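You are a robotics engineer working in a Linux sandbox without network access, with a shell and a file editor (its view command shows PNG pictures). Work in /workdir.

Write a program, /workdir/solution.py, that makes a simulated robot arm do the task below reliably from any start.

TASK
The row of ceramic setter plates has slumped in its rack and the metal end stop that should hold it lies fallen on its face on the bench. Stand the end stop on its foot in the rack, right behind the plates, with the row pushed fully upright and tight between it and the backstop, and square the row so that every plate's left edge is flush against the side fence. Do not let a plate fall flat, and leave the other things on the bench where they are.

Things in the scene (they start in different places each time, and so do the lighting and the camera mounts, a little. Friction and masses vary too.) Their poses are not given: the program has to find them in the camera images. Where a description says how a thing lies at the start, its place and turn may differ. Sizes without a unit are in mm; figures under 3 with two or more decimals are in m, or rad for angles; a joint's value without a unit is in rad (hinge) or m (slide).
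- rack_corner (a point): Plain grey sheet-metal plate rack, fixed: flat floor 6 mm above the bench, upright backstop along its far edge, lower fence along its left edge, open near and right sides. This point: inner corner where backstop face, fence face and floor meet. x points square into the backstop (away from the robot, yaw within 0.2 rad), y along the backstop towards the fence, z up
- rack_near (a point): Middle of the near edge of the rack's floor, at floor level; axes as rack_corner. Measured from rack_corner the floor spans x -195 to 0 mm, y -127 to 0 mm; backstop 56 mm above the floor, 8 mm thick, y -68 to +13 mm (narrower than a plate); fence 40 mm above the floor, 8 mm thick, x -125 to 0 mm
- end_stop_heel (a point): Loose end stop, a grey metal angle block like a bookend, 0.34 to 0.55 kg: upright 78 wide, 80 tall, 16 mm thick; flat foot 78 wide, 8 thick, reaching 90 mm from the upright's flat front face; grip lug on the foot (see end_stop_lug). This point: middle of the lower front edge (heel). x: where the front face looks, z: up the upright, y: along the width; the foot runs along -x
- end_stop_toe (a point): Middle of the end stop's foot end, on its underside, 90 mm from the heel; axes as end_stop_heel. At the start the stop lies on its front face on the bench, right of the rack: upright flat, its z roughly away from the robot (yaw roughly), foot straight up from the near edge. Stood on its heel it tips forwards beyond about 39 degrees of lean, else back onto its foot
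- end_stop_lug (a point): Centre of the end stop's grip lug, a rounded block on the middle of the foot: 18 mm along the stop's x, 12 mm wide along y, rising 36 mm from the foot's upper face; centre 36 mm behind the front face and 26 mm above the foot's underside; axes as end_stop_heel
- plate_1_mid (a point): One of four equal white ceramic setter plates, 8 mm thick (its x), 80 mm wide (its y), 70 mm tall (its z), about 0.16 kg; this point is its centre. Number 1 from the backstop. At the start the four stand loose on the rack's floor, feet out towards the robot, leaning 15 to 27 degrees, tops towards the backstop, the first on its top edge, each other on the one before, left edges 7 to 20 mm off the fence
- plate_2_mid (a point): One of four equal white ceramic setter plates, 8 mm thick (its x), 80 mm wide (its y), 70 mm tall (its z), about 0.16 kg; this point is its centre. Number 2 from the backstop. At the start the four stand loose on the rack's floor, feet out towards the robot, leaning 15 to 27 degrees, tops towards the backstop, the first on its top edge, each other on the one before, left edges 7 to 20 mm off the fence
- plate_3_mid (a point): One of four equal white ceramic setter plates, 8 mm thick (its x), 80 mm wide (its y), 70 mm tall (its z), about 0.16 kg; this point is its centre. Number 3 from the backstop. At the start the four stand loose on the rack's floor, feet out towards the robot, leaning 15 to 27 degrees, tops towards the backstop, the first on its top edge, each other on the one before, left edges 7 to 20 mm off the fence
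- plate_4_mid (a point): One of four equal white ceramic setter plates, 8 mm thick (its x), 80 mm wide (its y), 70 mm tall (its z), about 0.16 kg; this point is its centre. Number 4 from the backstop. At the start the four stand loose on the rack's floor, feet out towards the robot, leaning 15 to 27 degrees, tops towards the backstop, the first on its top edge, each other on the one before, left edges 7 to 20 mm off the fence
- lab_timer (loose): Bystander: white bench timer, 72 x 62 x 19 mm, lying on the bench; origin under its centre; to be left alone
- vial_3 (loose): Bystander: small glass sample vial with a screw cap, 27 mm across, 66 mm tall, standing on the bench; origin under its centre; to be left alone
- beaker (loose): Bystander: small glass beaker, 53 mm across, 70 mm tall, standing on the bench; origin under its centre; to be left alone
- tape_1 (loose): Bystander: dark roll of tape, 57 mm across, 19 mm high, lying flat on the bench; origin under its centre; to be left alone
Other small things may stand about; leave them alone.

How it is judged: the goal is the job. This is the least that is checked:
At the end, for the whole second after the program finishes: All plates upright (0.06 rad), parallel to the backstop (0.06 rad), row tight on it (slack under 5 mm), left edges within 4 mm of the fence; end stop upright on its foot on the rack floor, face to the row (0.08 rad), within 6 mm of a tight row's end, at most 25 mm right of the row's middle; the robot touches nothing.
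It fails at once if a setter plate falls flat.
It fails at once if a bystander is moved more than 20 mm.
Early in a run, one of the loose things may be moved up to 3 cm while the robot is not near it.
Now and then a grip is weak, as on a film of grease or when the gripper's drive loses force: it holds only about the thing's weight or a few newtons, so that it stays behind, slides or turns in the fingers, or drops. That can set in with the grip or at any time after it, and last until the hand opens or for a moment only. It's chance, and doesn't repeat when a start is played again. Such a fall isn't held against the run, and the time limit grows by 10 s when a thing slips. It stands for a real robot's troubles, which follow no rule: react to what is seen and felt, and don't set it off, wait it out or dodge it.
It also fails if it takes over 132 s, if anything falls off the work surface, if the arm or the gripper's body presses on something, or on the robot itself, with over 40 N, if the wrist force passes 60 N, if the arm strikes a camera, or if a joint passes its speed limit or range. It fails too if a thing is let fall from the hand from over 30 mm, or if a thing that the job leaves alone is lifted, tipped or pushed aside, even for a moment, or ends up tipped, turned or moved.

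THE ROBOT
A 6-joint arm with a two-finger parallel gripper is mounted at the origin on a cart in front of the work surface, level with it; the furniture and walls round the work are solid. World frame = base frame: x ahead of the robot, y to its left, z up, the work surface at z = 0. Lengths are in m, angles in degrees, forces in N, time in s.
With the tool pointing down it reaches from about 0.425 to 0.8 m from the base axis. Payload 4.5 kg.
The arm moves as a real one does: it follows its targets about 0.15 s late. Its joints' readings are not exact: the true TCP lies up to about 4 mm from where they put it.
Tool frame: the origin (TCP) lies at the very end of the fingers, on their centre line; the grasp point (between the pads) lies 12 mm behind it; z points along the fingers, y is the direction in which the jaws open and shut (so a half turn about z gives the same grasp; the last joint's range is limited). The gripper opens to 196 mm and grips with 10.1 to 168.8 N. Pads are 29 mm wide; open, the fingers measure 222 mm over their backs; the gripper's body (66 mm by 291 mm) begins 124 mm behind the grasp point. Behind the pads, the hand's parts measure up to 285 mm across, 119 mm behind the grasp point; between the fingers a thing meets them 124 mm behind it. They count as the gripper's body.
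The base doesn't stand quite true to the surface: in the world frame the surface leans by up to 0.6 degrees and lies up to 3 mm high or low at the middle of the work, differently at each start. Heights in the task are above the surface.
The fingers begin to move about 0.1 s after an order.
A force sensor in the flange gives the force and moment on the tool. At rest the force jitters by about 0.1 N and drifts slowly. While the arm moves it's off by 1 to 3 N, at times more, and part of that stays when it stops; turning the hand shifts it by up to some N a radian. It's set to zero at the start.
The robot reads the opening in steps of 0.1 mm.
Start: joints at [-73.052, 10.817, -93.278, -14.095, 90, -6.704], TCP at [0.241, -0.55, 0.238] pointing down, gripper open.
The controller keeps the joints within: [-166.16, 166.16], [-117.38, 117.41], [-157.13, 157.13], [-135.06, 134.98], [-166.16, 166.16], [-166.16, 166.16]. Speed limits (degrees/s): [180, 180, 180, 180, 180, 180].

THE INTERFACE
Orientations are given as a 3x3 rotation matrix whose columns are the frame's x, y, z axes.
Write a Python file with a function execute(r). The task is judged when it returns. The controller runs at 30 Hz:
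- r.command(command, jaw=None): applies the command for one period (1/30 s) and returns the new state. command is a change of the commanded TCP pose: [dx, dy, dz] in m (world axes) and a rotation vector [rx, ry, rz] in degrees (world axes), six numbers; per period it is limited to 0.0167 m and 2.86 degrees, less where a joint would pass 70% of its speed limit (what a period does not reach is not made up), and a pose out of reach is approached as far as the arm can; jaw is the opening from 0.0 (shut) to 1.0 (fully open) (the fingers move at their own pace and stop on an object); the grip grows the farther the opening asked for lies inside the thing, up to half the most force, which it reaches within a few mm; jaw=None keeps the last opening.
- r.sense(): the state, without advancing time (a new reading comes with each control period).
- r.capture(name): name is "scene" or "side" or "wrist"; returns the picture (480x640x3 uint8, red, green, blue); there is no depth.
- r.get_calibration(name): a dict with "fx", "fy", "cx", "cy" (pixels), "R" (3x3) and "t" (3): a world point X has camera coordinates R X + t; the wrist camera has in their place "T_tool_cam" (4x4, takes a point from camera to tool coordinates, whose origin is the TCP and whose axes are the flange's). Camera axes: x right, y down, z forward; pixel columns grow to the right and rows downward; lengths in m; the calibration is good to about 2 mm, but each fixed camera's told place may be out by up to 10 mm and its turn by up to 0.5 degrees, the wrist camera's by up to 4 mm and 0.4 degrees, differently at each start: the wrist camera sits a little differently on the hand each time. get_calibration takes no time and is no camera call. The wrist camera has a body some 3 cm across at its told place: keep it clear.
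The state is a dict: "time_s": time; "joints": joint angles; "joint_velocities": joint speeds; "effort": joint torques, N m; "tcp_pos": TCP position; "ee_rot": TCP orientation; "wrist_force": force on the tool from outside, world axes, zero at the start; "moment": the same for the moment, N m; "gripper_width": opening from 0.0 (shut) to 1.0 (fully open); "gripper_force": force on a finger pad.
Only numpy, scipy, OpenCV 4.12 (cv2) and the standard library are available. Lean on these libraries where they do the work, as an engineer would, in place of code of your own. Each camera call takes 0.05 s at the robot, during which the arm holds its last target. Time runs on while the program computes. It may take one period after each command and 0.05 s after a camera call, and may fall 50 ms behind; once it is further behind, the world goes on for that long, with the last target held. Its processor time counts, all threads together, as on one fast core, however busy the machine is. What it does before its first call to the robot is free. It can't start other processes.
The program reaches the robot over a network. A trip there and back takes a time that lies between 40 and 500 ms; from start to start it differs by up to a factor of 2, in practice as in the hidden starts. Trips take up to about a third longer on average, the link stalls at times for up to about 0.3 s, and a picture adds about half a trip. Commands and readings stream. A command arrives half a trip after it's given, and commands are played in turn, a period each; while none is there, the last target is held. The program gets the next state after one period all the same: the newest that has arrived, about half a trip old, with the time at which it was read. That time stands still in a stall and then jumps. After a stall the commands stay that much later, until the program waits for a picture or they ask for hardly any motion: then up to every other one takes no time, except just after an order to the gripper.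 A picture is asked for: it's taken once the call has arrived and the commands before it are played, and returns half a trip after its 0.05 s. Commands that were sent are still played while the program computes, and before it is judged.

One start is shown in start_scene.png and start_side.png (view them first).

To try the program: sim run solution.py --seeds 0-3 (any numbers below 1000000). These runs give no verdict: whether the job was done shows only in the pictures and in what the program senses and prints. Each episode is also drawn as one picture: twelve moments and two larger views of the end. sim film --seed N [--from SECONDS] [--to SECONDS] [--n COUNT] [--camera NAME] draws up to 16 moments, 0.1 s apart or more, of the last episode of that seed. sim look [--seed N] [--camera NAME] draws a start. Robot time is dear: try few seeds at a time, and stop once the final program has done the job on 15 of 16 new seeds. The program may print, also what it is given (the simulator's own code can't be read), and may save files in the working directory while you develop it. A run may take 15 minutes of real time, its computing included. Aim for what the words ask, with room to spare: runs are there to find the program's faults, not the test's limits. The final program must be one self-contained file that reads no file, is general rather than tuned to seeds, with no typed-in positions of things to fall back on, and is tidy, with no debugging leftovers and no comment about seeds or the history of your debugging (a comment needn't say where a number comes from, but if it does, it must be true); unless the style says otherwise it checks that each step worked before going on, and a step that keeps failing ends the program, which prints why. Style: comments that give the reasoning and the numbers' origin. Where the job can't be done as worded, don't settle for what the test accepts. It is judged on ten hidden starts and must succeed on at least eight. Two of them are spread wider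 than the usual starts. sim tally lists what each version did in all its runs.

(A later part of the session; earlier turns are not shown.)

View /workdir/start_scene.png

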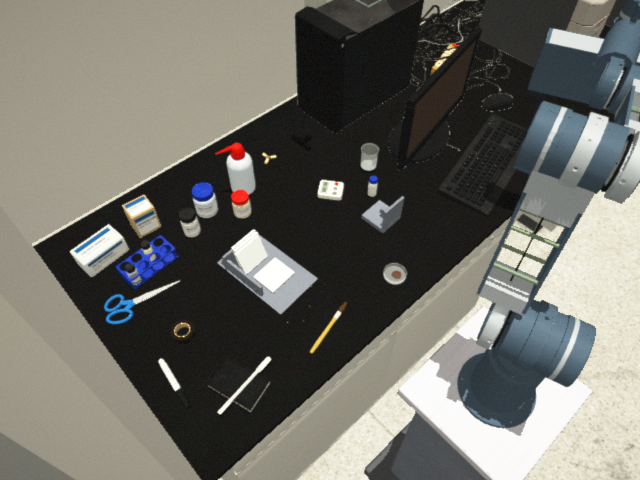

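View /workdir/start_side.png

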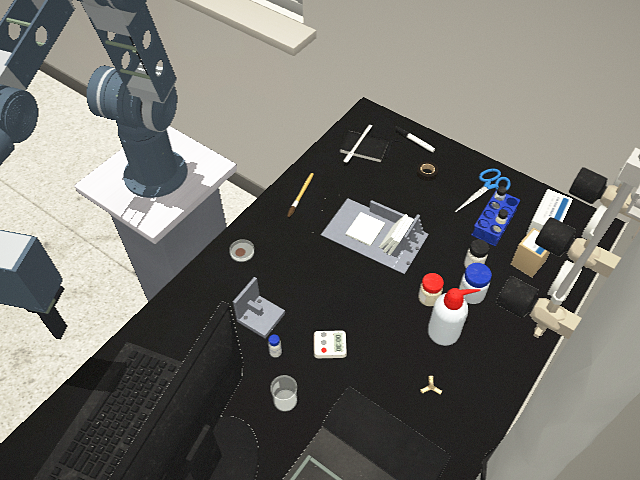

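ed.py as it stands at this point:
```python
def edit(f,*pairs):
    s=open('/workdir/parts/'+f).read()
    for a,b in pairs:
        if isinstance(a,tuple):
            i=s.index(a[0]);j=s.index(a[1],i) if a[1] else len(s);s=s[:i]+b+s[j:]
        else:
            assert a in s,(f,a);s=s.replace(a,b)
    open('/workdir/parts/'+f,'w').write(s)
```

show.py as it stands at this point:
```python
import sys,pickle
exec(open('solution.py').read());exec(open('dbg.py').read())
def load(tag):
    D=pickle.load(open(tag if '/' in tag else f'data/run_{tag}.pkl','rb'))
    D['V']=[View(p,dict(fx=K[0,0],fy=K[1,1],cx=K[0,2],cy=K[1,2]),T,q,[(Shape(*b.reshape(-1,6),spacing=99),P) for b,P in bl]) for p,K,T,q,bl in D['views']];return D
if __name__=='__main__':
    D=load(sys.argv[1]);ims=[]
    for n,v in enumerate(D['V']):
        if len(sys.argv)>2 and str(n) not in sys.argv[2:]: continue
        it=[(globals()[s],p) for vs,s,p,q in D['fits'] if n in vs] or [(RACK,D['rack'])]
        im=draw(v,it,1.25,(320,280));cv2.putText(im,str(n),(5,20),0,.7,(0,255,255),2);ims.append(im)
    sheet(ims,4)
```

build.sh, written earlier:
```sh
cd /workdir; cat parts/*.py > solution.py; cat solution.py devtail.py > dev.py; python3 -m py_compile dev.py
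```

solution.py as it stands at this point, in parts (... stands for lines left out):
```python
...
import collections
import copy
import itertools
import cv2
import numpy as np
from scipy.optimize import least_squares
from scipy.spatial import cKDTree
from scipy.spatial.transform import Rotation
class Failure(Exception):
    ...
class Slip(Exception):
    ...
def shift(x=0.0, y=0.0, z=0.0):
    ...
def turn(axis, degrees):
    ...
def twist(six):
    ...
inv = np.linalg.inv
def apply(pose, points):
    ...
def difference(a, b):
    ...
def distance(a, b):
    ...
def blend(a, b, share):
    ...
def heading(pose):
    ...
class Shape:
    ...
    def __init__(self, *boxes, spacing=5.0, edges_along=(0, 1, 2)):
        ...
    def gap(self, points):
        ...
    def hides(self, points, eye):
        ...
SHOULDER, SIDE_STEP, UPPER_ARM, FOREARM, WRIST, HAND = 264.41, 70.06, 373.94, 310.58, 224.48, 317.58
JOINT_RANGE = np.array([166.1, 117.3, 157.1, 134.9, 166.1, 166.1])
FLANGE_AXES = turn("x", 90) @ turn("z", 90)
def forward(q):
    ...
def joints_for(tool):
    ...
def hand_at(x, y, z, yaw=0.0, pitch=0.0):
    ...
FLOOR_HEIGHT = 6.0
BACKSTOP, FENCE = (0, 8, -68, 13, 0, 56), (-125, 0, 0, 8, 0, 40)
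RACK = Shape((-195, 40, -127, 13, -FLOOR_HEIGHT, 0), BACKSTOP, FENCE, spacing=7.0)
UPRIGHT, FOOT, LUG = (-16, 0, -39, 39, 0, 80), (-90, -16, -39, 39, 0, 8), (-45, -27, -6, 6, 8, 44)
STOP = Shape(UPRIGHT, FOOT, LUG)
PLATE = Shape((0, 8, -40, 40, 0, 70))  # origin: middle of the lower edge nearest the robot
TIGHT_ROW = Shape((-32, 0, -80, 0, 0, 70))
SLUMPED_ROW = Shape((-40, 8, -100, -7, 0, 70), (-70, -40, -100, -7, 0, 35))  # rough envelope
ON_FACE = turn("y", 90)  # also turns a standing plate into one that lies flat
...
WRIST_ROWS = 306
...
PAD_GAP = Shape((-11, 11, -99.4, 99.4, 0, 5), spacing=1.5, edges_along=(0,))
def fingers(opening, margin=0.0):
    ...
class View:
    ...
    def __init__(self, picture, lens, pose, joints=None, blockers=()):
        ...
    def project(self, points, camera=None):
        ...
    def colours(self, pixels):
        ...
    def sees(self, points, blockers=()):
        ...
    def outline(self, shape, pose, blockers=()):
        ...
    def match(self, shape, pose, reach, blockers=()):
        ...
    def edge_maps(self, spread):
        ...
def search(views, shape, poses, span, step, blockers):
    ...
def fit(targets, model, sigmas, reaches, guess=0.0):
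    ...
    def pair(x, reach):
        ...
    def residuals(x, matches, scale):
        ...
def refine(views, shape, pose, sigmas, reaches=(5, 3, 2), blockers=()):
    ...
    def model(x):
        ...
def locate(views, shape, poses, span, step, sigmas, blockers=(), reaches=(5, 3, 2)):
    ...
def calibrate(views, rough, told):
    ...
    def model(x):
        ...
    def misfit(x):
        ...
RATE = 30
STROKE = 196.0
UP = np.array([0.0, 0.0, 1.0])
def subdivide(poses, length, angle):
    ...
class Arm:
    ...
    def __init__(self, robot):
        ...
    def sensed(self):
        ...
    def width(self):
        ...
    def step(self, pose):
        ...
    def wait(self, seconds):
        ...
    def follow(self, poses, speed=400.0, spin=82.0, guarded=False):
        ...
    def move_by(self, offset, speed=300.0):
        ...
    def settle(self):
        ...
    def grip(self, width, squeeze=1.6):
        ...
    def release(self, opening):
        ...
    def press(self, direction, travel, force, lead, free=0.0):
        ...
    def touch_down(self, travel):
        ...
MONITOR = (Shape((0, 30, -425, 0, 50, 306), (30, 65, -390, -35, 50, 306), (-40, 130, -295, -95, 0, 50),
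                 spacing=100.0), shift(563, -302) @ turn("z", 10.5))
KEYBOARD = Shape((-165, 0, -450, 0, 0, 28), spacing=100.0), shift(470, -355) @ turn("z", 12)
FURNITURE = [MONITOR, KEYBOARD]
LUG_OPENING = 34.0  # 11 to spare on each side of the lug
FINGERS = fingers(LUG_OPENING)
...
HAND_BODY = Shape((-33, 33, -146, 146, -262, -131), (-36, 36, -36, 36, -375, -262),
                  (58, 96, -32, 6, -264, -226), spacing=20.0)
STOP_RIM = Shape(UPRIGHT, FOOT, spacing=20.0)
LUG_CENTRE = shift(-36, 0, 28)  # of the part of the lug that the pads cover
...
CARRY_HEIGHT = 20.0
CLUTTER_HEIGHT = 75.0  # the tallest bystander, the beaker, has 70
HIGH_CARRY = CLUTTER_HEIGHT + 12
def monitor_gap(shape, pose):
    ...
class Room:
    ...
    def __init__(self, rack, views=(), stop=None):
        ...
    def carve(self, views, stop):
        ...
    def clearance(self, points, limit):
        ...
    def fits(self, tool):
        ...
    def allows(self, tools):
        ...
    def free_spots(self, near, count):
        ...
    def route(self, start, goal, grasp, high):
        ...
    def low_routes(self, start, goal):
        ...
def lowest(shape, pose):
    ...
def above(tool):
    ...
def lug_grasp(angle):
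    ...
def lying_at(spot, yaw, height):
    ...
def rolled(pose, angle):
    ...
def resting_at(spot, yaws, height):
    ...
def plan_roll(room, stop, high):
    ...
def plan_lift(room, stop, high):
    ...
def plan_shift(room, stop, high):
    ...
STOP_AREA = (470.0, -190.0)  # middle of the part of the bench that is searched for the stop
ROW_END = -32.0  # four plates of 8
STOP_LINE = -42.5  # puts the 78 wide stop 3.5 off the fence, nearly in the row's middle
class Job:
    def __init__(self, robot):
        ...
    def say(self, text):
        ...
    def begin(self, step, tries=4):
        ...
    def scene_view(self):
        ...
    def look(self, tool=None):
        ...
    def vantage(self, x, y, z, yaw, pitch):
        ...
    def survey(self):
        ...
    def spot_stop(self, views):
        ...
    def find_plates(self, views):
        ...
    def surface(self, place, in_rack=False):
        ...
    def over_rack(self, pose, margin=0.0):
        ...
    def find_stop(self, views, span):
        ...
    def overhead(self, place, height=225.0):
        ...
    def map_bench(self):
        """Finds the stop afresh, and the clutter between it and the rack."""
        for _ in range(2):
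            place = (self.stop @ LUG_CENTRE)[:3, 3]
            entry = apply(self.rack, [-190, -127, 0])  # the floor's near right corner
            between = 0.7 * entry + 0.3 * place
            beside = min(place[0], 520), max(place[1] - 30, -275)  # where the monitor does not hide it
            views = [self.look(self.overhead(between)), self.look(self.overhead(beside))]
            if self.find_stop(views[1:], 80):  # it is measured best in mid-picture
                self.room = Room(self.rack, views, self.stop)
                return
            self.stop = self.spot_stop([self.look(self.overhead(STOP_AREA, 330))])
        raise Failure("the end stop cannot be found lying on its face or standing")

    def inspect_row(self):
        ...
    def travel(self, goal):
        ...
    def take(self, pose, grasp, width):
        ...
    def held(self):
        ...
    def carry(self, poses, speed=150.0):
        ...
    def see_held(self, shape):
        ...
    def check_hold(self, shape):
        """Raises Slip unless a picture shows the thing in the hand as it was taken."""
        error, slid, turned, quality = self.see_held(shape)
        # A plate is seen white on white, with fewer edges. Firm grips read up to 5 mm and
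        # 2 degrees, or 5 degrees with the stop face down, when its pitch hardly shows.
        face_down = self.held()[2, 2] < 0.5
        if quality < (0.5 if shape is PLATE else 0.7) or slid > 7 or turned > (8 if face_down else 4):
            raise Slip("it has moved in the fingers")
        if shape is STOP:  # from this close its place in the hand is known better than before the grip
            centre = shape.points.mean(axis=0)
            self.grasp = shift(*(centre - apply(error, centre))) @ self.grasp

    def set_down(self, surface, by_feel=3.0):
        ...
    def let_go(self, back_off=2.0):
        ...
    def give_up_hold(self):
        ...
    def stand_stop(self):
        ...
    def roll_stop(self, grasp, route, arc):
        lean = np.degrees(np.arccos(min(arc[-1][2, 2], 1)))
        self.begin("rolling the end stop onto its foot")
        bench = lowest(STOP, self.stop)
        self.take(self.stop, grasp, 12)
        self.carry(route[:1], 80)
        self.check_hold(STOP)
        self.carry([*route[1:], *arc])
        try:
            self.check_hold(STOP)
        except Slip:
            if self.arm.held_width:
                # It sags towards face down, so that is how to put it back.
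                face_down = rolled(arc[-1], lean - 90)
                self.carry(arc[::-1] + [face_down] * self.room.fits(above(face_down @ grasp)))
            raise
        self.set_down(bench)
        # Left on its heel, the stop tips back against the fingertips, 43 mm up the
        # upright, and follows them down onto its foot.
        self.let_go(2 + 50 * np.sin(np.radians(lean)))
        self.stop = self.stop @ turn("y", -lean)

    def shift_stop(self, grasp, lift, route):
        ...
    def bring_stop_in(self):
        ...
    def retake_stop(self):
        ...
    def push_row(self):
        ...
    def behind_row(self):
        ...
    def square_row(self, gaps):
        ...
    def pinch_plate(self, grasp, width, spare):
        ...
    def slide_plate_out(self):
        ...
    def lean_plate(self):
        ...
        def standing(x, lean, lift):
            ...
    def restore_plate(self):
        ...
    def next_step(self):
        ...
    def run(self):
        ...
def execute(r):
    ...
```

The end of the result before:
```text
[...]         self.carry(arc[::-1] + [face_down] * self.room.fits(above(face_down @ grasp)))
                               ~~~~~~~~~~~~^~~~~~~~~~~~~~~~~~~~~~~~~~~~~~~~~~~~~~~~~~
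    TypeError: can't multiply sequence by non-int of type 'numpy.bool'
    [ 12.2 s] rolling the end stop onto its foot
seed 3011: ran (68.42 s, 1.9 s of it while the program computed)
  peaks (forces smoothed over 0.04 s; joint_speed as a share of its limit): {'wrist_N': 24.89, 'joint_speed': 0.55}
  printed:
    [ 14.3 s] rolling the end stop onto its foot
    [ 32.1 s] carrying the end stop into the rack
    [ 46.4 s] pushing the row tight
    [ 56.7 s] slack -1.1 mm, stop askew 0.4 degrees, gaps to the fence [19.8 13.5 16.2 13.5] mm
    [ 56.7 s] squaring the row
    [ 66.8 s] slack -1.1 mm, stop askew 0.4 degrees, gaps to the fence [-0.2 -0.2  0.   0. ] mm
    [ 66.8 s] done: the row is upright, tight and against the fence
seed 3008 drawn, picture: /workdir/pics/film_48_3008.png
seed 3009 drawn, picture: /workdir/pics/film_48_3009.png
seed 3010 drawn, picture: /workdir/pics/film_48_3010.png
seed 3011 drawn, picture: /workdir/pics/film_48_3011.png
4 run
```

```bash
cd /workdir && sim film --seed 3010 --from 15.5 --to 19.7 --n 12 --camera wrist; ls *.py | tr '\n' ' '; grep -l -i "fake\|inject" *.py
```

View /workdir/pics/film_48_3010.png

```text
picture: /workdir/pics/part_4_3010.png
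cal0.py dbg.py dev.py devshort.py devtail.py e30.py ed.py inj1.py inj2.py inject.py kin.py plog.py probe.py rmap.py show.py solution.py solution_v1.py t1.py t10.py t11.py t12.py t13.py t14.py t2.py t20.py t21.py t22.py t3.py t4.py t5.py t6.py t7.py t8.py t9.py inj1.py
inj2.py
inject.py
```

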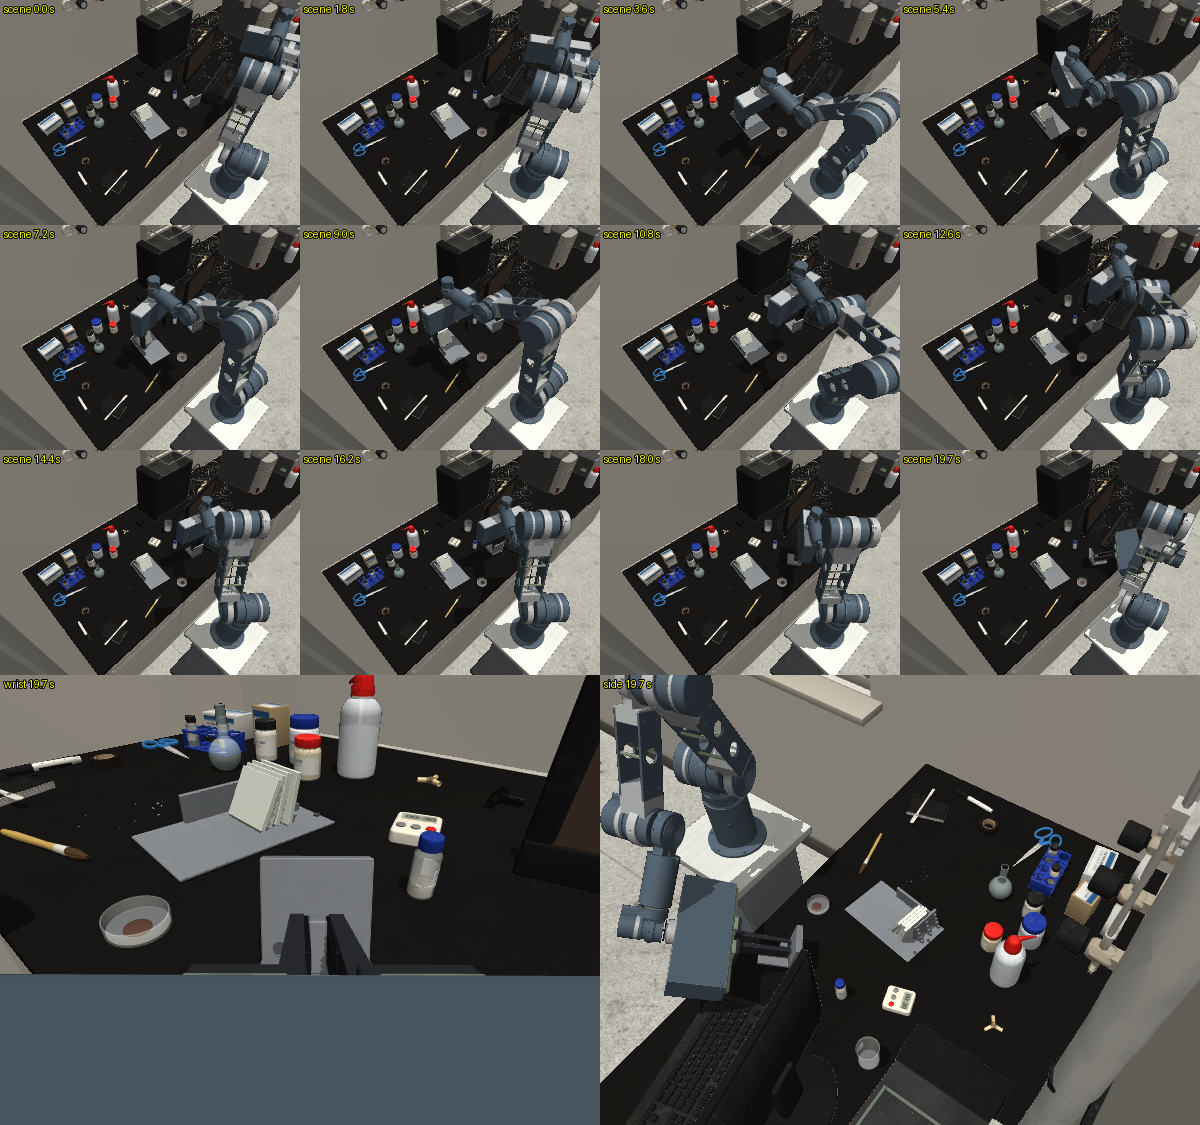

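View /workdir/pics/part_4_3010.png

```bash
cd /workdir && cat inject.py; python - <<'EOF'
import numpy; print(numpy.__version__)
try:
    import coverage; print('cov')
except Exception as e: print(e)
EOF
```

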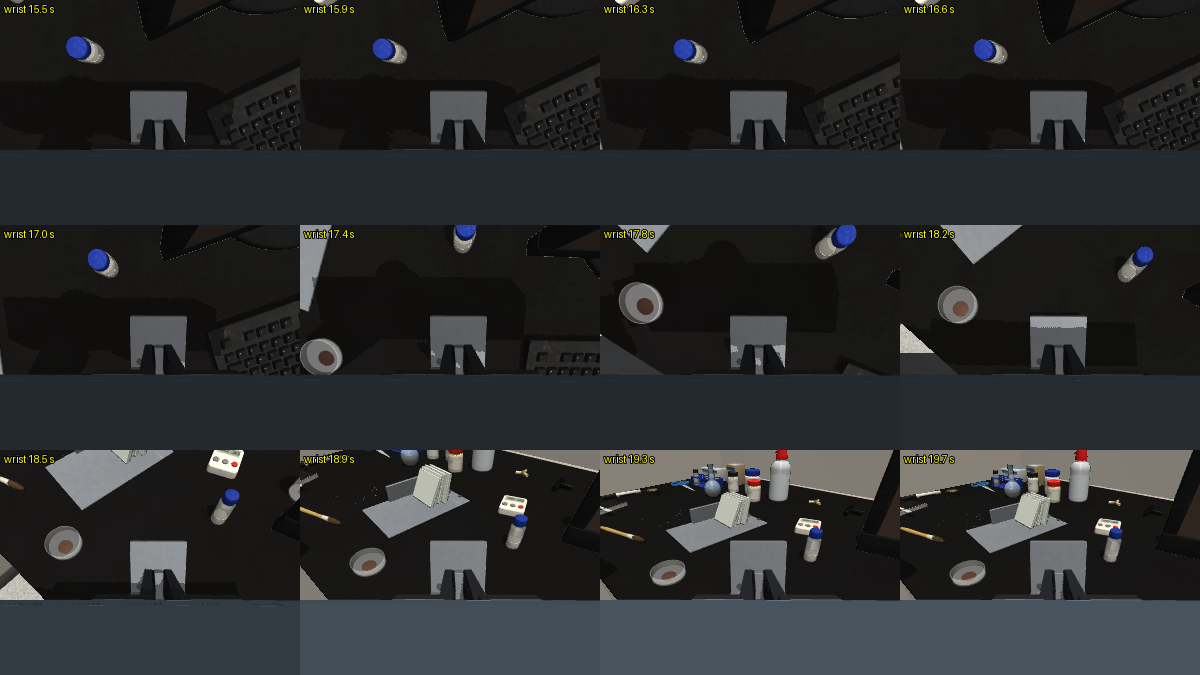

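```text

# fake a failing grip: (grip number, seconds after it, jaw relative to the thing's width, duration)
_G=dict(n=0,k=0,w=0,on=False)
def _gr(g,s,w,*a,**k):
    _G['on']=False;g(s,w,*a,**k);_G.update(n=_G['n']+1,k=0,w=w,on=True)
_wrap(Arm,'grip',_gr)
class _R:
    def __init__(s,r): s.r=r
    def __getattr__(s,n): return getattr(s.r,n)
    def command(s,c,jaw):
        _G['k']+=1
        for n,t,d,dur in _FAULTS:
            if _G['on'] and n==_G['n'] and t*30<=_G['k']<(t+dur)*30:
                if _G['k']==int(np.ceil(t*30)): print(_t(),'INJECT',n)
                jaw=max(jaw,(_G['w']+d)/196)
        return s.r.command(c,jaw)
_ex2=execute
def execute(r): _ex2(_R(r))
2.3.5
No module named 'coverage'
```

```bash
cd /workdir && cp solution.py solution_v2.py && python - <<'EOF'
from ed import edit
edit('5_task.py',("""                self.carry(arc[::-1] + [face_down] * self.room.fits(above(face_down @ grasp)))
""","""                self.carry(arc[::-1] + ([face_down] if self.room.fits(above(face_down @ grasp)) else []))
"""))
EOF
sh build.sh; cp dev.py devshort.py && cat >> devshort.py <<'EOF'
def _bg(g,s,step,tries=4): return g(s,step,0 if step.startswith('carry') else 2)
_wrap(Job,'begin',_bg)
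EOF
sim run devshort.py --seeds 3010 2>&1 | tail -60
```

```text
seed 3010: ran (42.77 s, 2.04 s of it while the program computed)
  peaks (forces smoothed over 0.04 s; joint_speed as a share of its limit): {'wrist_N': 21.51, 'joint_speed': 0.54}
  printed:
       0.0 locate [0] RACK [641.4  66.4   6.4  -8.3  -0.   -0.1] 0.89
       0.0 locate [0] STOP [ 441.5 -269.7   -0.4  -14.5   -0.1   90. ] 0.87
       7.8 locate [1] RACK ('rel', array([-2.4, -3.4,  1.8, -1.2, -0. ,  0.2])) 0.97
       7.8 locate [2] RACK ('rel', array([-2.9, -6.2,  0.6, -1.3, -0.2,  0.2])) 0.98
       7.8 locate [3] RACK ('rel', array([-2.8, -3.6,  1.6, -1.2, -0.3,  0. ])) 0.98
       7.8 bundle [-0.79 -4.97 -0.2  -0.59  0.42 -1.35  0.3  -1.64  0.07  0.03  0.13  0.14] 0.97
       7.8 locate [1, 2] PLATE ('rel', array([-133.5,  -41. ,    8.3,    0.2,   -0. ,   90. ])) 0.36
       7.8 locate [1, 2] PLATE ('rel', array([-63.1, -51.6,   3.5,  -0. ,   0.2,  26.8])) 0.98
       11.9 locate [5] STOP [ 430.8 -289.2    3.2  -13.6   -0.1   90. ] 1.0
    [ 11.9 s] rolling the end stop onto its foot
       16.0 refine [6] STOP [ 6.8 -0.8  0.1 -0.4  0.2  2. ] 0.72 grip 26 11.5 [-0.9  1.4 -3.3]
    [ 16.0 s] trying again: it has moved in the fingers
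       16.0    17.1 press [-0. -0. -1.] True moved 0.1 of 19.9 tcp [-119.8 -383.2   33.5]
       22.3 locate [8] STOP [ 430.6 -291.6    3.   -13.7   -0.1   90. ] 1.0
    [ 22.3 s] rolling the end stop onto its foot
       26.5 refine [9] STOP [-0.9  0.6  0.3  0.3  0.1  1. ] 0.98 grip 57 11.7 [-0.9  2.3 -5. ]
       30.3 refine [10] STOP [-2.3  0.2 -2.9 -0.   0.2  4.5] 0.97 grip 57 11.7 [-4.6  0.6 -3.8]
    [ 31.9 s] trying again: it has moved in the fingers
       31.9    35.6 press [-0. -0. -1.] True moved 19.0 of 19.6 tcp [-150.1 -281.8   14.9]
       41.0 locate [12] STOP [ 432.  -219.3    2.4   63.7   -0.    90.4] 1.0
    [ 41.0 s] giving up: rolling the end stop onto its foot has not worked in 2 tries
       press peaks [24, 8] tag 639_61
seed 3010 drawn, picture: /workdir/pics/film_49_3010.png
1 run
```

```bash
cd /workdir && cat > t23.py <<'EOF'
from show import *
import glob,os
for f in sorted(glob.glob('data/run_*.pkl'),key=os.path.getmtime):
    D=load(f);L=D['log'];Jn=np.array([s['joints'] for _,_,s in L])
    for vs,s,p,q in D['fits']:
        v=D['V'][vs[0]]
        if s=='RACK' or v.joints is None or len(vs)>1: continue
        st=L[np.abs(Jn-v.joints).max(1).argmin()][2]
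        if st['gripper_force']<1: continue
        S=globals()[s];g=inv(p)@forward(v.joints);bl=[(RACK,D['rack']),MONITOR]
        # quality with the orientation held at offsets about the grip axis
        qs=[refine([v],S,p@g@turn('y',a)@inv(g),[2,2,2,.02,.02,.02],(4,2),bl)[1] for a in (-16,-12,-8,-4,0,4,8,12,16)]
        print(f[9:-4].ljust(8),vs,s,'grip %3.0f'%st['gripper_force'],'gz %.2f up %.2f q %.2f n %d'%(g[2,2],p[2,2],q,len(v.outline(S,p,bl)[0])),np.array(qs))
EOF
python t23.py
```

```text
664_94   [6] STOP grip  84 gz -0.31 up -0.04 q 0.96 n 72 [0.48 0.52 0.56 0.69 0.96 0.74 0.66 0.58 0.51]
664_94   [7] STOP grip  84 gz -0.35 up 1.00 q 0.90 n 72 [0.52 0.58 0.58 0.75 0.9  0.74 0.57 0.49 0.4 ]
664_94   [9] STOP grip  84 gz -1.00 up 1.00 q 0.92 n 65 [0.37 0.42 0.31 0.48 0.92 0.47 0.48 0.46 0.35]
664_94   [10] STOP grip  84 gz -1.00 up 1.00 q 0.67 n 67 [0.37 0.32 0.27 0.34 0.69 0.34 0.34 0.34 0.33]
683_171  [9] STOP grip  59 gz 0.01 up -0.01 q 0.95 n 58 [0.5  0.62 0.64 0.65 0.95 0.63 0.67 0.47 0.34]
683_171  [10] STOP grip  59 gz 0.01 up -0.01 q 0.95 n 58 [0.52 0.62 0.63 0.65 0.95 0.61 0.67 0.45 0.34]
683_171  [12] STOP grip  57 gz -0.24 up -0.04 q 0.99 n 72 [0.49 0.54 0.65 0.71 0.99 0.73 0.69 0.61 0.5 ]
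683_171  [13] STOP grip  57 gz -0.29 up 0.99 q 1.00 n 73 [0.5  0.58 0.67 0.78 0.99 0.85 0.62 0.55 0.49]
683_171  [15] STOP grip  55 gz -1.00 up 1.00 q 0.98 n 63 [0.41 0.35 0.35 0.45 0.98 0.47 0.38 0.38 0.28]
708_127  [9] STOP grip  57 gz -0.37 up -0.04 q 1.00 n 74 [0.49 0.49 0.59 0.92 1.   0.75 0.69 0.61 0.57]
708_127  [10] STOP grip  57 gz -0.41 up 1.00 q 0.96 n 74 [0.53 0.57 0.68 0.75 0.96 0.79 0.64 0.57 0.31]
708_127  [12] STOP grip  56 gz -1.00 up 1.00 q 1.00 n 64 [0.4  0.16 0.48 0.48 1.   0.43 0.53 0.41 0.19]
708_127  [15] STOP grip  56 gz -1.00 up 1.00 q 0.98 n 64 [0.39 0.41 0.35 0.43 0.98 0.44 0.32 0.38 0.14]
660_137  [8] PLATE grip  40 gz -0.70 up 0.97 q 0.97 n 62 [0.11 0.35 0.45 0.31 0.98 0.39 0.62 0.38 0.09]
660_137  [12] STOP grip  57 gz -0.37 up -0.04 q 0.96 n 74 [0.48 0.52 0.55 0.93 0.96 0.81 0.71 0.66 0.51]
660_137  [13] STOP grip  57 gz -0.41 up 1.00 q 0.95 n 74 [0.51 0.46 0.65 0.73 0.95 0.84 0.59 0.53 0.44]
660_137  [15] STOP grip  56 gz -1.00 up 1.00 q 0.92 n 62 [0.53 0.64 0.35 0.44 0.92 0.47 0.34 0.35 0.1 ]
708_96   [9] STOP grip  58 gz -0.18 up -0.03 q 0.99 n 68 [0.81 0.54 0.59 0.68 0.99 0.72 0.7  0.55 0.49]
708_96   [10] STOP grip  58 gz -0.23 up 0.98 q 0.99 n 72 [0.79 0.87 0.69 0.99 0.99 0.96 0.66 0.55 0.46]
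708_96   [13] STOP grip  56 gz -1.00 up 1.00 q 0.94 n 63 [0.34 0.35 0.35 0.39 0.94 0.5  0.32 0.31 0.12]
708_96   [14] STOP grip  56 gz -1.00 up 1.00 q 0.83 n 63 [0.34 0.35 0.33 0.35 0.84 0.43 0.31 0.17 0.07]
695_139  [12] STOP grip  57 gz -0.18 up -0.04 q 0.99 n 67 [0.75 0.52 0.59 0.64 0.99 0.79 0.81 0.64 0.51]
695_139  [13] STOP grip  57 gz -0.21 up 0.98 q 0.99 n 69 [0.79 0.57 0.67 0.83 0.99 0.72 0.64 0.58 0.45]
695_139  [17] STOP grip  56 gz -1.00 up 1.00 q 1.00 n 62 [0.33 0.33 0.33 0.43 0.97 0.43 0.34 0.39 0.45]
695_139  [18] STOP grip  56 gz -1.00 up 1.00 q 0.92 n 62 [0.35 0.45 0.19 0.4  0.92 0.47 0.39 0.44 0.27]
632_180  [9] STOP grip  57 gz -0.53 up -0.03 q 0.93 n 76 [0.41 0.43 0.55 0.89 0.89 0.78 0.62 0.38 0.36]
632_180  [10] STOP grip  57 gz -0.56 up 1.00 q 1.00 n 76 [0.43 0.49 0.62 0.73 1.   0.89 0.61 0.3  0.3 ]
632_180  [12] STOP grip  56 gz -1.00 up 1.00 q 0.97 n 65 [0.62 0.51 0.33 0.43 0.97 0.47 0.35 0.44 0.32]
632_180  [13] STOP grip  56 gz -1.00 up 1.00 q 0.97 n 65 [0.55 0.61 0.34 0.37 0.95 0.44 0.38 0.58 0.4 ]
605_265  [8] PLATE grip  38 gz -0.72 up 0.97 q 0.71 n 62 [0.29 0.25 0.28 0.32 0.71 0.32 0.47 0.38 0.07]
605_265  [12] STOP grip  56 gz -0.50 up 0.01 q 0.96 n 76 [0.49 0.55 0.88 0.96 0.96 0.82 0.65 0.58 0.3 ]
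605_265  [13] STOP grip  56 gz -0.49 up 1.00 q 0.95 n 76 [0.46 0.51 0.64 0.75 0.95 0.92 0.62 0.55 0.31]
605_265  [15] STOP grip  56 gz -1.00 up 1.00 q 0.87 n 63 [0.35 0.33 0.49 0.53 0.92 0.48 0.55 0.36 0.17]
605_265  [16] STOP grip  56 gz -1.00 up 1.00 q 0.94 n 65 [0.39 0.41 0.37 0.55 0.94 0.38 0.43 0.41 0.28]
660_246  [9] STOP grip  59 gz 0.00 up 0.00 q 0.98 n 51 [0.57 0.65 0.68 0.55 0.98 0.57 0.62 0.41 0.3 ]
660_246  [10] STOP grip  59 gz -0.01 up 0.01 q 0.97 n 59 [0.57 0.63 0.7  0.64 0.97 0.63 0.62 0.41 0.34]
660_246  [12] STOP grip  57 gz -0.24 up -0.04 q 0.99 n 72 [0.49 0.52 0.6  0.9  0.99 0.72 0.68 0.58 0.53]
660_246  [13] STOP grip  57 gz -0.30 up 0.99 q 0.96 n 72 [0.83 0.6  0.7  0.99 0.94 0.76 0.64 0.51 0.46]
660_246  [15] STOP grip  56 gz -1.00 up 1.00 q 0.95 n 62 [0.33 0.35 0.36 0.39 0.95 0.47 0.32 0.3  0.16]
660_246  [16] STOP grip  56 gz -1.00 up 1.00 q 0.75 n 65 [0.37 0.3  0.34 0.27 0.75 0.34 0.28 0.37 0.22]
634_72   [9] STOP grip  56 gz -0.54 up -0.02 q 0.91 n 77 [0.44 0.47 0.55 0.82 0.91 0.78 0.64 0.41 0.34]
634_72   [10] STOP grip  56 gz -0.55 up 1.00 q 0.99 n 78 [0.45 0.53 0.54 0.71 0.99 0.81 0.63 0.35 0.29]
703_150  [9] STOP grip  57 gz -0.54 up -0.02 q 0.99 n 76 [0.45 0.51 0.57 0.89 0.99 0.79 0.63 0.38 0.32]
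703_150  [10] STOP grip  57 gz -0.56 up 1.00 q 1.00 n 76 [0.46 0.51 0.63 0.73 1.   0.89 0.61 0.39 0.3 ]
703_150  [12] STOP grip  56 gz -1.00 up 1.00 q 0.98 n 62 [0.36 0.35 0.34 0.4  0.98 0.51 0.32 0.36 0.38]
703_150  [13] STOP grip  56 gz -1.00 up 1.00 q 0.97 n 63 [0.38 0.4  0.34 0.38 0.97 0.47 0.35 0.33 0.47]
705_126  [9] STOP grip  57 gz 0.08 up -0.08 q 0.97 n 63 [0.47 0.53 0.76 0.82 0.97 0.7  0.69 0.6  0.53]
705_126  [12] STOP grip  59 gz 0.00 up -0.00 q 1.00 n 58 [0.4  0.52 0.61 0.7  1.   0.63 0.49 0.42 0.29]
705_126  [13] STOP grip  59 gz 0.00 up -0.00 q 0.95 n 58 [0.38 0.54 0.6  0.67 0.95 0.66 0.61 0.47 0.26]
705_126  [15] STOP grip  57 gz -0.17 up -0.04 q 0.99 n 67 [0.79 0.55 0.62 0.69 0.99 0.72 0.74 0.6  0.53]
705_126  [16] STOP grip  57 gz -0.21 up 0.98 q 0.93 n 69 [0.82 0.58 0.66 0.69 0.93 0.72 0.67 0.56 0.51]
705_126  [18] STOP grip  56 gz -1.00 up 1.00 q 1.00 n 64 [0.32 0.32 0.32 0.42 1.   0.41 0.34 0.37 0.19]
705_126  [19] STOP grip  56 gz -1.00 up 1.00 q 0.90 n 63 [0.46 0.3  0.48 0.38 0.92 0.4  0.35 0.57 0.35]
662_181  [6] STOP grip  56 gz -0.54 up -0.02 q 0.91 n 78 [0.44 0.47 0.61 0.92 0.96 0.77 0.63 0.6  0.36]
662_181  [7] STOP grip  56 gz -0.56 up 1.00 q 1.00 n 78 [0.47 0.51 0.61 0.74 1.   0.75 0.59 0.37 0.31]
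662_181  [9] STOP grip  56 gz -1.00 up 1.00 q 0.98 n 65 [0.34 0.33 0.34 0.42 0.98 0.45 0.34 0.37 0.23]
662_181  [10] STOP grip  56 gz -1.00 up 1.00 q 0.98 n 65 [0.37 0.37 0.34 0.44 0.98 0.47 0.45 0.4  0.23]
612_9    [6] STOP grip  58 gz -0.12 up -0.02 q 0.98 n 66 [0.65 0.82 0.62 0.97 0.98 0.71 0.67 0.58 0.46]
612_9    [7] STOP grip  58 gz -0.17 up 0.97 q 0.99 n 67 [0.77 0.71 0.67 0.71 0.99 0.9  0.61 0.5  0.41]
612_9    [9] STOP grip  56 gz -1.00 up 1.00 q 0.98 n 65 [0.39 0.33 0.36 0.43 0.98 0.49 0.34 0.36 0.43]
612_9    [10] STOP grip  56 gz -1.00 up 1.00 q 0.98 n 65 [0.4  0.33 0.36 0.4  0.98 0.47 0.35 0.35 0.17]
663_69   [6] STOP grip  56 gz -0.46 up -0.03 q 1.00 n 75 [0.44 0.48 0.55 0.92 0.99 0.76 0.7  0.59 0.59]
663_69   [7] STOP grip  56 gz -0.48 up 1.00 q 1.00 n 75 [0.45 0.52 0.62 0.72 1.   0.83 0.64 0.58 0.3 ]
663_69   [9] STOP grip  55 gz -1.00 up 1.00 q 0.64 n 64 [0.48 0.31 0.72 0.98 0.65 0.38 0.34 0.08 0.1 ]
663_69   [12] STOP grip   9 gz -1.00 up 1.00 q 0.58 n 65 [0.33 0.32 0.29 0.35 0.58 0.37 0.35 0.3  0.36]
663_69   [15] STOP grip  56 gz -1.00 up 1.00 q 1.00 n 65 [0.32 0.33 0.33 0.44 1.   0.43 0.37 0.34 0.1 ]
663_69   [16] STOP grip  56 gz -1.00 up 1.00 q 1.00 n 65 [0.35 0.37 0.38 0.42 1.   0.47 0.43 0.35 0.38]
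639_61   [6] STOP grip  26 gz 0.03 up -0.03 q 0.72 n 65 [0.41 0.4  0.61 0.72 0.72 0.52 0.49 0.44 0.38]
639_61   [9] STOP grip  57 gz 0.02 up -0.02 q 0.98 n 61 [0.67 0.73 0.82 0.95 0.98 0.69 0.68 0.57 0.48]
639_61   [10] STOP grip  57 gz 0.08 up 0.88 q 0.97 n 61 [0.72 0.77 0.89 0.96 0.97 0.72 0.69 0.62 0.56]
```

```bash
cd /workdir && python - <<'EOF'
from ed import edit
edit('5_task.py',("""        # A plate is seen white on white, with fewer edges. Firm grips read up to 5 mm and
        # 2 degrees, or 5 degrees with the stop face down, when its pitch hardly shows.
        face_down = self.held()[2, 2] < 0.5
        if quality < (0.5 if shape is PLATE else 0.7) or slid > 7 or turned > (8 if face_down else 4):
""","""        # A plate is seen white on white, with fewer edges. Firm grips read up to 5 mm and
        # 2 degrees, or 5 degrees if the camera faces the upright, when its pitch hardly shows.
        face_on = shape is STOP and abs(self.grasp[2, 2]) < 0.7
        if quality < (0.5 if shape is PLATE else 0.7) or slid > 7 or turned > (10 if face_on else 4):
"""))
EOF
sh build.sh
cat > fuzz.py <<'EOF'
# the real control flow against a kinematic stand-in robot with random faults; reports crashes and lines never run
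import sys,time,traceback,collections,pickle,io,contextlib,numpy as np
import solution as S
from solution import *
seed=int(sys.argv[1]);rng=np.random.default_rng(seed);hit=set()
mon=sys.monitoring;mon.use_tool_id(1,'c')
def line(c,n):
    if c.co_filename.endswith('solution.py'): hit.add(n)
    return mon.DISABLE
mon.register_callback(1,mon.events.LINE,line);mon.set_events(1,mon.events.LINE)
class Rob:
    def __init__(s): s.T=forward([-73.052,10.817,-93.278,-14.095,90,-6.704]);s.t=0;s.j=1;s.w=0;s.knock=0
    def get_calibration(s,n): return dict(T_tool_cam=np.eye(4))
    def sense(s):
        return dict(time_s=s.t,joints=joints_for(s.T),joint_velocities=np.zeros(6),wrist_force=np.array([0,0,30.*(s.knock>0)]),gripper_width=max(s.j,s.w/196),gripper_force=50*(s.w/196>s.j))
    def command(s,c,j):
        assert np.isfinite(c).all() and np.linalg.norm(c[:3])<.0168 and np.linalg.norm(c[3:])<2.87 and 0<=j<=1,(c,j)
        s.T=s.T.copy();s.T[:3,3]+=c[:3]*1000;s.T[:3,:3]=twist(np.r_[0,0,0,c[3:]])[:3,:3]@s.T[:3,:3];s.j=j;s.t+=1/30;s.knock-=1
        if s.w/196>j:
            if rng.random()<.001: s.w=0
            if rng.random()<.001: s.knock=6
        return s.sense()
class A(Arm):
    def grip(s,w,*a,**k): s.robot.w=w if rng.random()>.06 else 0;Arm.grip(s,w,*a,**k)
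    def release(s,o): s.robot.w=0;Arm.release(s,o)
    def press(s,d,travel,force,lead,free=0): s.move_by(d*(free+2.5 if free else min(travel,3 if lead<4 else 999)));return rng.random()>.06
S.Arm=A
class J(Job):
    def say(s,t): s.log.append(t)
    def look(s,tool=None):
        if tool is not None: s.travel(tool)
    def survey(s):
        s.room=Room(s.rack);s.look(s.vantage(-120,-55,115,0,-8));s.row_foot=-63
        if rng.random()<.3: s.flat_plate=s.rack@shift(-140,-50,8)@ON_FACE;s.row_foot=-50
    def find_plates(s,v): s.flat_plate=None if s.log[-1].startswith('setting') else s.rack@shift(-180,-65,8)@ON_FACE
    def see_held(s,sh): return np.eye(4),0,0,np.float64(rng.random()>.15)
    def find_stop(s,v,span):
        s.stop=resting_at((s.stop@LUG_CENTRE)[:2,3],[heading(s.stop)],6*(s.over_rack(s.stop)>.5))[int(s.stop[2,2]>.78)];return rng.random()>.08
    def inspect_row(s):
        s.look(s.vantage(-130,-120,110,20,14))
        if not s.find_stop(0,0): raise Slip('not there')
        return np.array([0. if rng.random()<.6 else 9])
Room.carve=lambda s,v,st:np.empty((0,3))
C=collections.Counter();t0=time.time()
while time.time()-t0<150:
    rack=shift(rng.uniform(600,720),rng.uniform(0,280),6)@turn('z',rng.uniform(-12,12))
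    st=shift(rng.uniform(320,540),rng.uniform(-320,-120))@turn('z',rng.uniform(-40,40))@ON_FACE;P=apply(st,STOP.points)
    if RACK.gap(apply(inv(rack),P)).min()<15 or min(sh.gap(apply(inv(T),P)).min() for sh,T in FURNITURE)<5: continue
    j=J(Rob());j.log=[];j.rack=rack;j.stop=st
    try: j.run();C['done']+=1
    except Failure as e:
        C[str(e)]+=1
        if 'tries' not in str(e) and 'cannot be found' not in str(e): print(e,j.log[-3:],np.round(j.stop[:3,3]),round(heading(j.stop)),j.stop[2,2].round(2),np.round(j.arm.pose[:3,3]),[f.name for f in traceback.extract_tb(e.__traceback__)][2:])
    except Exception: C['CRASH']+=1;traceback.print_exc()
print(C);pickle.dump(hit,open(f'data/hit{seed}.p','wb'))
EOF
for s in 1 2 3 4; do OMP_NUM_THREADS=1 python fuzz.py $s > o$s.txt 2>&1 & done; wait; tail -n 25 o?.txt
cat > cov.py <<'EOF'
import pickle,glob
hit=set().union(*[pickle.load(open(f,'rb')) for f in glob.glob('data/hit*.p')])
src=open('solution.py').read();L=src.split('\n')
def walk(c):
    for k in c.co_consts:
        if hasattr(k,'co_code'): yield k;yield from walk(k)
for c in walk(compile(src,'s','exec')):
    ls={n for _,_,n in c.co_lines() if n and n!=c.co_firstlineno}
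    if not c.co_flags&1 or c.co_name.startswith('<'): continue
    if not ls&hit: print('--',c.co_qualname,end=' ');continue
    for n in sorted(ls-hit): print('\n',n,L[n-1],end='')
EOF
python cov.py
```

```text
==> o1.txt <==
solution.Slip: the fingers got no firm grip

During handling of the above exception, another exception occurred:

Traceback (most recent call last):
  File "/workdir/fuzz.py", line 50, in <module>
    try: j.run();C['done']+=1
         ~~~~~^^
  File "/workdir/solution.py", line 1237, in run
    self.map_bench()
    ~~~~~~~~~~~~~~^^
  File "/workdir/solution.py", line 893, in map_bench
    self.stop = self.spot_stop([self.look(self.overhead(STOP_AREA, 330))])
                ~~~~~~~~~~~~~~^^^^^^^^^^^^^^^^^^^^^^^^^^^^^^^^^^^^^^^^^^^^
  File "/workdir/solution.py", line 834, in spot_stop
    return locate(views, STOP, poses, (170, 190, 0), 5, [10, 10, 2, 0.3, 0.3, 5], reaches=(3, 2))[0]
           ~~~~~~^^^^^^^^^^^^^^^^^^^^^^^^^^^^^^^^^^^^^^^^^^^^^^^^^^^^^^^^^^^^^^^^^^^^^^^^^^^^^^^^
  File "/workdir/solution.py", line 338, in locate
    for pose in search(views, shape, poses, span, step, blockers)), key=lambda f: f[1])
                ~~~~~~^^^^^^^^^^^^^^^^^^^^^^^^^^^^^^^^^^^^^^^^^^^
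  File "/workdir/solution.py", line 278, in search
    pixel = np.linalg.norm(view.pose[:3, 3] - poses[0][:3, 3]) / view.lens[0, 0]
                           ^^^^^^^^^
AttributeError: 'NoneType' object has no attribute 'pose'
Counter({'done': 213, 'CRASH': 58, 'rolling the end stop onto its foot has not worked in 4 tries': 7, 'squaring the row has not worked in 3 tries': 5, 'setting the flat plate on the row has not worked in 4 tries': 1, 'carrying the end stop into the rack has not worked in 4 tries': 1})

==> o2.txt <==

During handling of the above exception, another exception occurred:

Traceback (most recent call last):
  File "/workdir/fuzz.py", line 50, in <module>
    try: j.run();C['done']+=1
         ~~~~~^^
  File "/workdir/solution.py", line 1237, in run
    self.map_bench()
    ~~~~~~~~~~~~~~^^
  File "/workdir/solution.py", line 893, in map_bench
    self.stop = self.spot_stop([self.look(self.overhead(STOP_AREA, 330))])
                ~~~~~~~~~~~~~~^^^^^^^^^^^^^^^^^^^^^^^^^^^^^^^^^^^^^^^^^^^^
  File "/workdir/solution.py", line 834, in spot_stop
    return locate(views, STOP, poses, (170, 190, 0), 5, [10, 10, 2, 0.3, 0.3, 5], reaches=(3, 2))[0]
           ~~~~~~^^^^^^^^^^^^^^^^^^^^^^^^^^^^^^^^^^^^^^^^^^^^^^^^^^^^^^^^^^^^^^^^^^^^^^^^^^^^^^^^
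  File "/workdir/solution.py", line 338, in locate
    for pose in search(views, shape, poses, span, step, blockers)), key=lambda f: f[1])
                ~~~~~~^^^^^^^^^^^^^^^^^^^^^^^^^^^^^^^^^^^^^^^^^^^
  File "/workdir/solution.py", line 278, in search
    pixel = np.linalg.norm(view.pose[:3, 3] - poses[0][:3, 3]) / view.lens[0, 0]
                           ^^^^^^^^^
AttributeError: 'NoneType' object has no attribute 'pose'
the hand has no room to take the end stop [] [ 525. -316.    0.] 22 0.0 [ 460. -275.  225.] ['next_step', 'stand_stop']
Counter({'done': 206, 'CRASH': 48, 'rolling the end stop onto its foot has not worked in 4 tries': 4, 'squaring the row has not worked in 3 tries': 4, 'setting the flat plate on the row has not worked in 4 tries': 2, 'the hand has no room to take the end stop': 1})

==> o3.txt <==
    pixel = np.linalg.norm(view.pose[:3, 3] - poses[0][:3, 3]) / view.lens[0, 0]
                           ^^^^^^^^^
AttributeError: 'NoneType' object has no attribute 'pose'
Traceback (most recent call last):
  File "/workdir/fuzz.py", line 50, in <module>
    try: j.run();C['done']+=1
         ~~~~~^^
  File "/workdir/solution.py", line 1226, in run
    self.map_bench()
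    ~~~~~~~~~~~~~~^^
  File "/workdir/solution.py", line 893, in map_bench
    self.stop = self.spot_stop([self.look(self.overhead(STOP_AREA, 330))])
                ~~~~~~~~~~~~~~^^^^^^^^^^^^^^^^^^^^^^^^^^^^^^^^^^^^^^^^^^^^
  File "/workdir/solution.py", line 834, in spot_stop
    return locate(views, STOP, poses, (170, 190, 0), 5, [10, 10, 2, 0.3, 0.3, 5], reaches=(3, 2))[0]
           ~~~~~~^^^^^^^^^^^^^^^^^^^^^^^^^^^^^^^^^^^^^^^^^^^^^^^^^^^^^^^^^^^^^^^^^^^^^^^^^^^^^^^^
  File "/workdir/solution.py", line 338, in locate
    for pose in search(views, shape, poses, span, step, blockers)), key=lambda f: f[1])
                ~~~~~~^^^^^^^^^^^^^^^^^^^^^^^^^^^^^^^^^^^^^^^^^^^
  File "/workdir/solution.py", line 278, in search
    pixel = np.linalg.norm(view.pose[:3, 3] - poses[0][:3, 3]) / view.lens[0, 0]
                           ^^^^^^^^^
AttributeError: 'NoneType' object has no attribute 'pose'
the hand has no room to take the end stop [] [ 531. -310.    0.] 19 0.0 [ 460. -275.  225.] ['next_step', 'stand_stop']
Counter({'done': 202, 'CRASH': 61, 'rolling the end stop onto its foot has not worked in 4 tries': 8, 'squaring the row has not worked in 3 tries': 5, 'setting the flat plate on the row has not worked in 4 tries': 1, 'the hand has no room to take the end stop': 1, 'carrying the end stop into the rack has not worked in 4 tries': 1})

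==> o4.txt <==
  File "/workdir/solution.py", line 278, in search
    pixel = np.linalg.norm(view.pose[:3, 3] - poses[0][:3, 3]) / view.lens[0, 0]
                           ^^^^^^^^^
AttributeError: 'NoneType' object has no attribute 'pose'
Traceback (most recent call last):
  File "/workdir/fuzz.py", line 50, in <module>
    try: j.run();C['done']+=1
         ~~~~~^^
  File "/workdir/solution.py", line 1226, in run
    self.map_bench()
    ~~~~~~~~~~~~~~^^
  File "/workdir/solution.py", line 893, in map_bench
    self.stop = self.spot_stop([self.look(self.overhead(STOP_AREA, 330))])
                ~~~~~~~~~~~~~~^^^^^^^^^^^^^^^^^^^^^^^^^^^^^^^^^^^^^^^^^^^^
  File "/workdir/solution.py", line 834, in spot_stop
    return locate(views, STOP, poses, (170, 190, 0), 5, [10, 10, 2, 0.3, 0.3, 5], reaches=(3, 2))[0]
           ~~~~~~^^^^^^^^^^^^^^^^^^^^^^^^^^^^^^^^^^^^^^^^^^^^^^^^^^^^^^^^^^^^^^^^^^^^^^^^^^^^^^^^
  File "/workdir/solution.py", line 338, in locate
    for pose in search(views, shape, poses, span, step, blockers)), key=lambda f: f[1])
                ~~~~~~^^^^^^^^^^^^^^^^^^^^^^^^^^^^^^^^^^^^^^^^^^^
  File "/workdir/solution.py", line 278, in search
    pixel = np.linalg.norm(view.pose[:3, 3] - poses[0][:3, 3]) / view.lens[0, 0]
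                           ^^^^^^^^^
AttributeError: 'NoneType' object has no attribute 'pose'
Counter({'done': 215, 'CRASH': 58, 'squaring the row has not worked in 3 tries': 4, 'setting the flat plate on the row has not worked in 4 tries': 3, 'carrying the end stop into the rack has not worked in 4 tries': 3, 'rolling the end stop onto its foot has not worked in 4 tries': 1})

==> o5.txt <==
Counter({'map rolling carrying squaring': 34, 'map moving rolling carrying squaring': 17})

==> o6.txt <==
the hand has no room to take the end stop ['map'] [707.12  76.8  -13.59] [ 560.5  -277.95  -59.27] [ 584.39 -143.68]
Counter({'map rolling carrying squaring': 33, 'map moving rolling carrying squaring': 25, 'fail': 1})

==> o7.txt <==
the hand has no room to take the end stop ['map'] [628.98 238.28  11.02] [ 544.31 -280.27  -66.26] [ 558.1 -237.8]
the hand has no room to take the end stop ['map'] [637.59  83.42  -1.3 ] [ 528.87 -305.4   -16.72] [ 496.05 -170.63]
the hand has no room to take the end stop ['map'] [575.94 172.17  -3.93] [ 541.21 -308.04  -32.91] [ 577.52 -199.57]
Counter({'map rolling carrying squaring': 26, 'map moving rolling carrying squaring': 18, 'fail': 3})

==> o8.txt <==
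Counter({'map rolling carrying squaring': 21, 'map moving rolling carrying squaring': 19})
-- Shape.hides -- fingers -- View.__init__ -- View.project -- View.colours -- View.sees -- View.outline -- View.match -- View.edge_maps 
 279         maps = view.edge_maps(int(0.6 * step / pixel))
 280         camera = view.lens @ inv(view.pose)[:3]
 281         slides = (camera[:, :3] @ grid.T).astype(np.float32)
 282         for score, pose in zip(scores, poses):
 283             points, _, normals = (part[::2] for part in view.outline(shape, pose, blockers))
 284             if len(points) < 10:
 285                 continue
 286             ways = np.rint(np.arctan2(normals[:, 1], normals[:, 0]) * 12 / np.pi).astype(int) % 12
 287             rays = apply(camera, apply(pose, points)).T.astype(np.float32)[..., None] + slides[:, None]
 288             u = np.clip(rays[0] / rays[2] + 0.5, 0, maps.shape[2] - 1).astype(np.int32)
 289             v = np.clip(rays[1] / rays[2] + 0.5, 0, maps.shape[1] - 1).astype(np.int32)
 290             score += maps[ways[:, None], v, u].mean(axis=0) / len(views)
 291     return [shift(*grid[scores[i].argmax()]) @ poses[i] for i in np.argsort(-scores.max(axis=1))[:4]]-- fit -- fit.<locals>.pair -- fit.<locals>.residuals -- refine -- refine.<locals>.model -- calibrate -- calibrate.<locals>.model -- calibrate.<locals>.misfit 
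 427             raise Failure("a move would leave the arm's reach")-- Arm.settle -- Arm.press -- Room.carve 
 595             return False  # the bench, or the robot's own column
 714     return None
 725     return None
 735         return None-- Job.say -- Job.scene_view -- Job.look 
 810         raise Failure("the camera cannot be brought over the rack")-- Job.survey -- Job.find_plates -- Job.find_stop 
 880         raise Failure("the camera cannot be brought over the end stop")
 894         raise Failure("the end stop cannot be found lying on its face or standing")-- Job.inspect_row 
 933         raise Failure("the hand has no clear way")-- Job.see_held 
 1050             raise Failure("there is no way to carry the end stop into the rack")
 1127             raise Failure("no finger fits between the flat plate and the row")
 1155             raise Failure("the arm cannot turn the flat plate up")
 1204                 raise Failure("the row is a plate short")
 1238         raise Failure("the row is still not tight and square after repeated tries")-- execute
```

```bash
cd /workdir && rm o?.txt; sed -i 's/    def see_held(s,sh)/    def spot_stop(s,v): return s.stop\n    def see_held(s,sh)/' fuzz.py; for s in 1 2 3; do OMP_NUM_THREADS=1 python fuzz.py $s > o$s.txt 2>&1 & done
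cat > t24.py <<'EOF'
from show import *
import glob
for f in sorted(glob.glob('data/run_*.pkl')):
    D=load(f)
    for vs,s,p,q in D['fits']:
        v=D['V'][vs[-1]]
        if s=='STOP' and v.joints is not None and v.pose[2,3]>440:
            print(f[9:-4],vs,np.round(distance(p,Job.spot_stop(None,[v])),1),end=' | ')
EOF
OMP_NUM_THREADS=1 python t24.py; wait; echo; tail -n 12 o?.txt
```

```text
605_265 [11] [3.4 0.3] | 612_9 [5] [2.2 0.2] | 632_180 [8] [1.  0.1] | 634_72 [8] [1.7 0.2] | 639_61 [5] [0.8 0.1] | 639_61 [8] [0.7 0.1] | 639_61 [12] [1.5 0.2] | 660_137 [11] [2.7 0.2] | 660_246 [8] [0.4 0.1] | 662_181 [5] [1.3 0. ] | 663_69 [5] [1.1 0.1] | 663_69 [11] [0.6 0.2] | 663_69 [14] [1.7 0.3] | 664_94 [4, 5] [3.3 0.3] | 664_94 [13, 14] [151.9  90.3] | 683_171 [7, 8] [4.3 0.2] | 695_139 [8] [3.3 0.4] | 695_139 [11] [3.1 0.3] | 695_139 [16] [2.2 0.2] | 703_150 [8] [0.4 0.2] | 705_126 [8] [1.3 0.1] | 705_126 [11] [1.1 0.2] | 708_127 [8] [2.8 0.3] | 708_127 [14] [4.  0.2] | 708_96 [8] [2.1 0.2] | 708_96 [12] [1.5 0. ] | 
==> o1.txt <==
Counter({'done': 226, 'squaring the row has not worked in 3 tries': 9, 'rolling the end stop onto its foot has not worked in 4 tries': 7, 'the end stop cannot be found lying on its face or standing': 4, 'setting the flat plate on the row has not worked in 4 tries': 3, 'moving the end stop to a roomier place has not worked in 4 tries': 1, 'carrying the end stop into the rack has not worked in 4 tries': 1})

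==> o2.txt <==
Counter({'done': 235, 'squaring the row has not worked in 3 tries': 7, 'rolling the end stop onto its foot has not worked in 4 tries': 4, 'carrying the end stop into the rack has not worked in 4 tries': 3, 'the end stop cannot be found lying on its face or standing': 2, 'setting the flat plate on the row has not worked in 4 tries': 1, 'moving the end stop to a roomier place has not worked in 4 tries': 1})

==> o3.txt <==
the hand has no room to take the end stop ['sliding the flat plate away from the fence', 'setting the flat plate on the row'] [ 527. -306.    0.] -32 0.0 [ 460. -275.  225.] ['next_step', 'stand_stop']
Counter({'done': 226, 'the end stop cannot be found lying on its face or standing': 9, 'rolling the end stop onto its foot has not worked in 4 tries': 9, 'squaring the row has not worked in 3 tries': 8, 'the hand has no room to take the end stop': 1})
```

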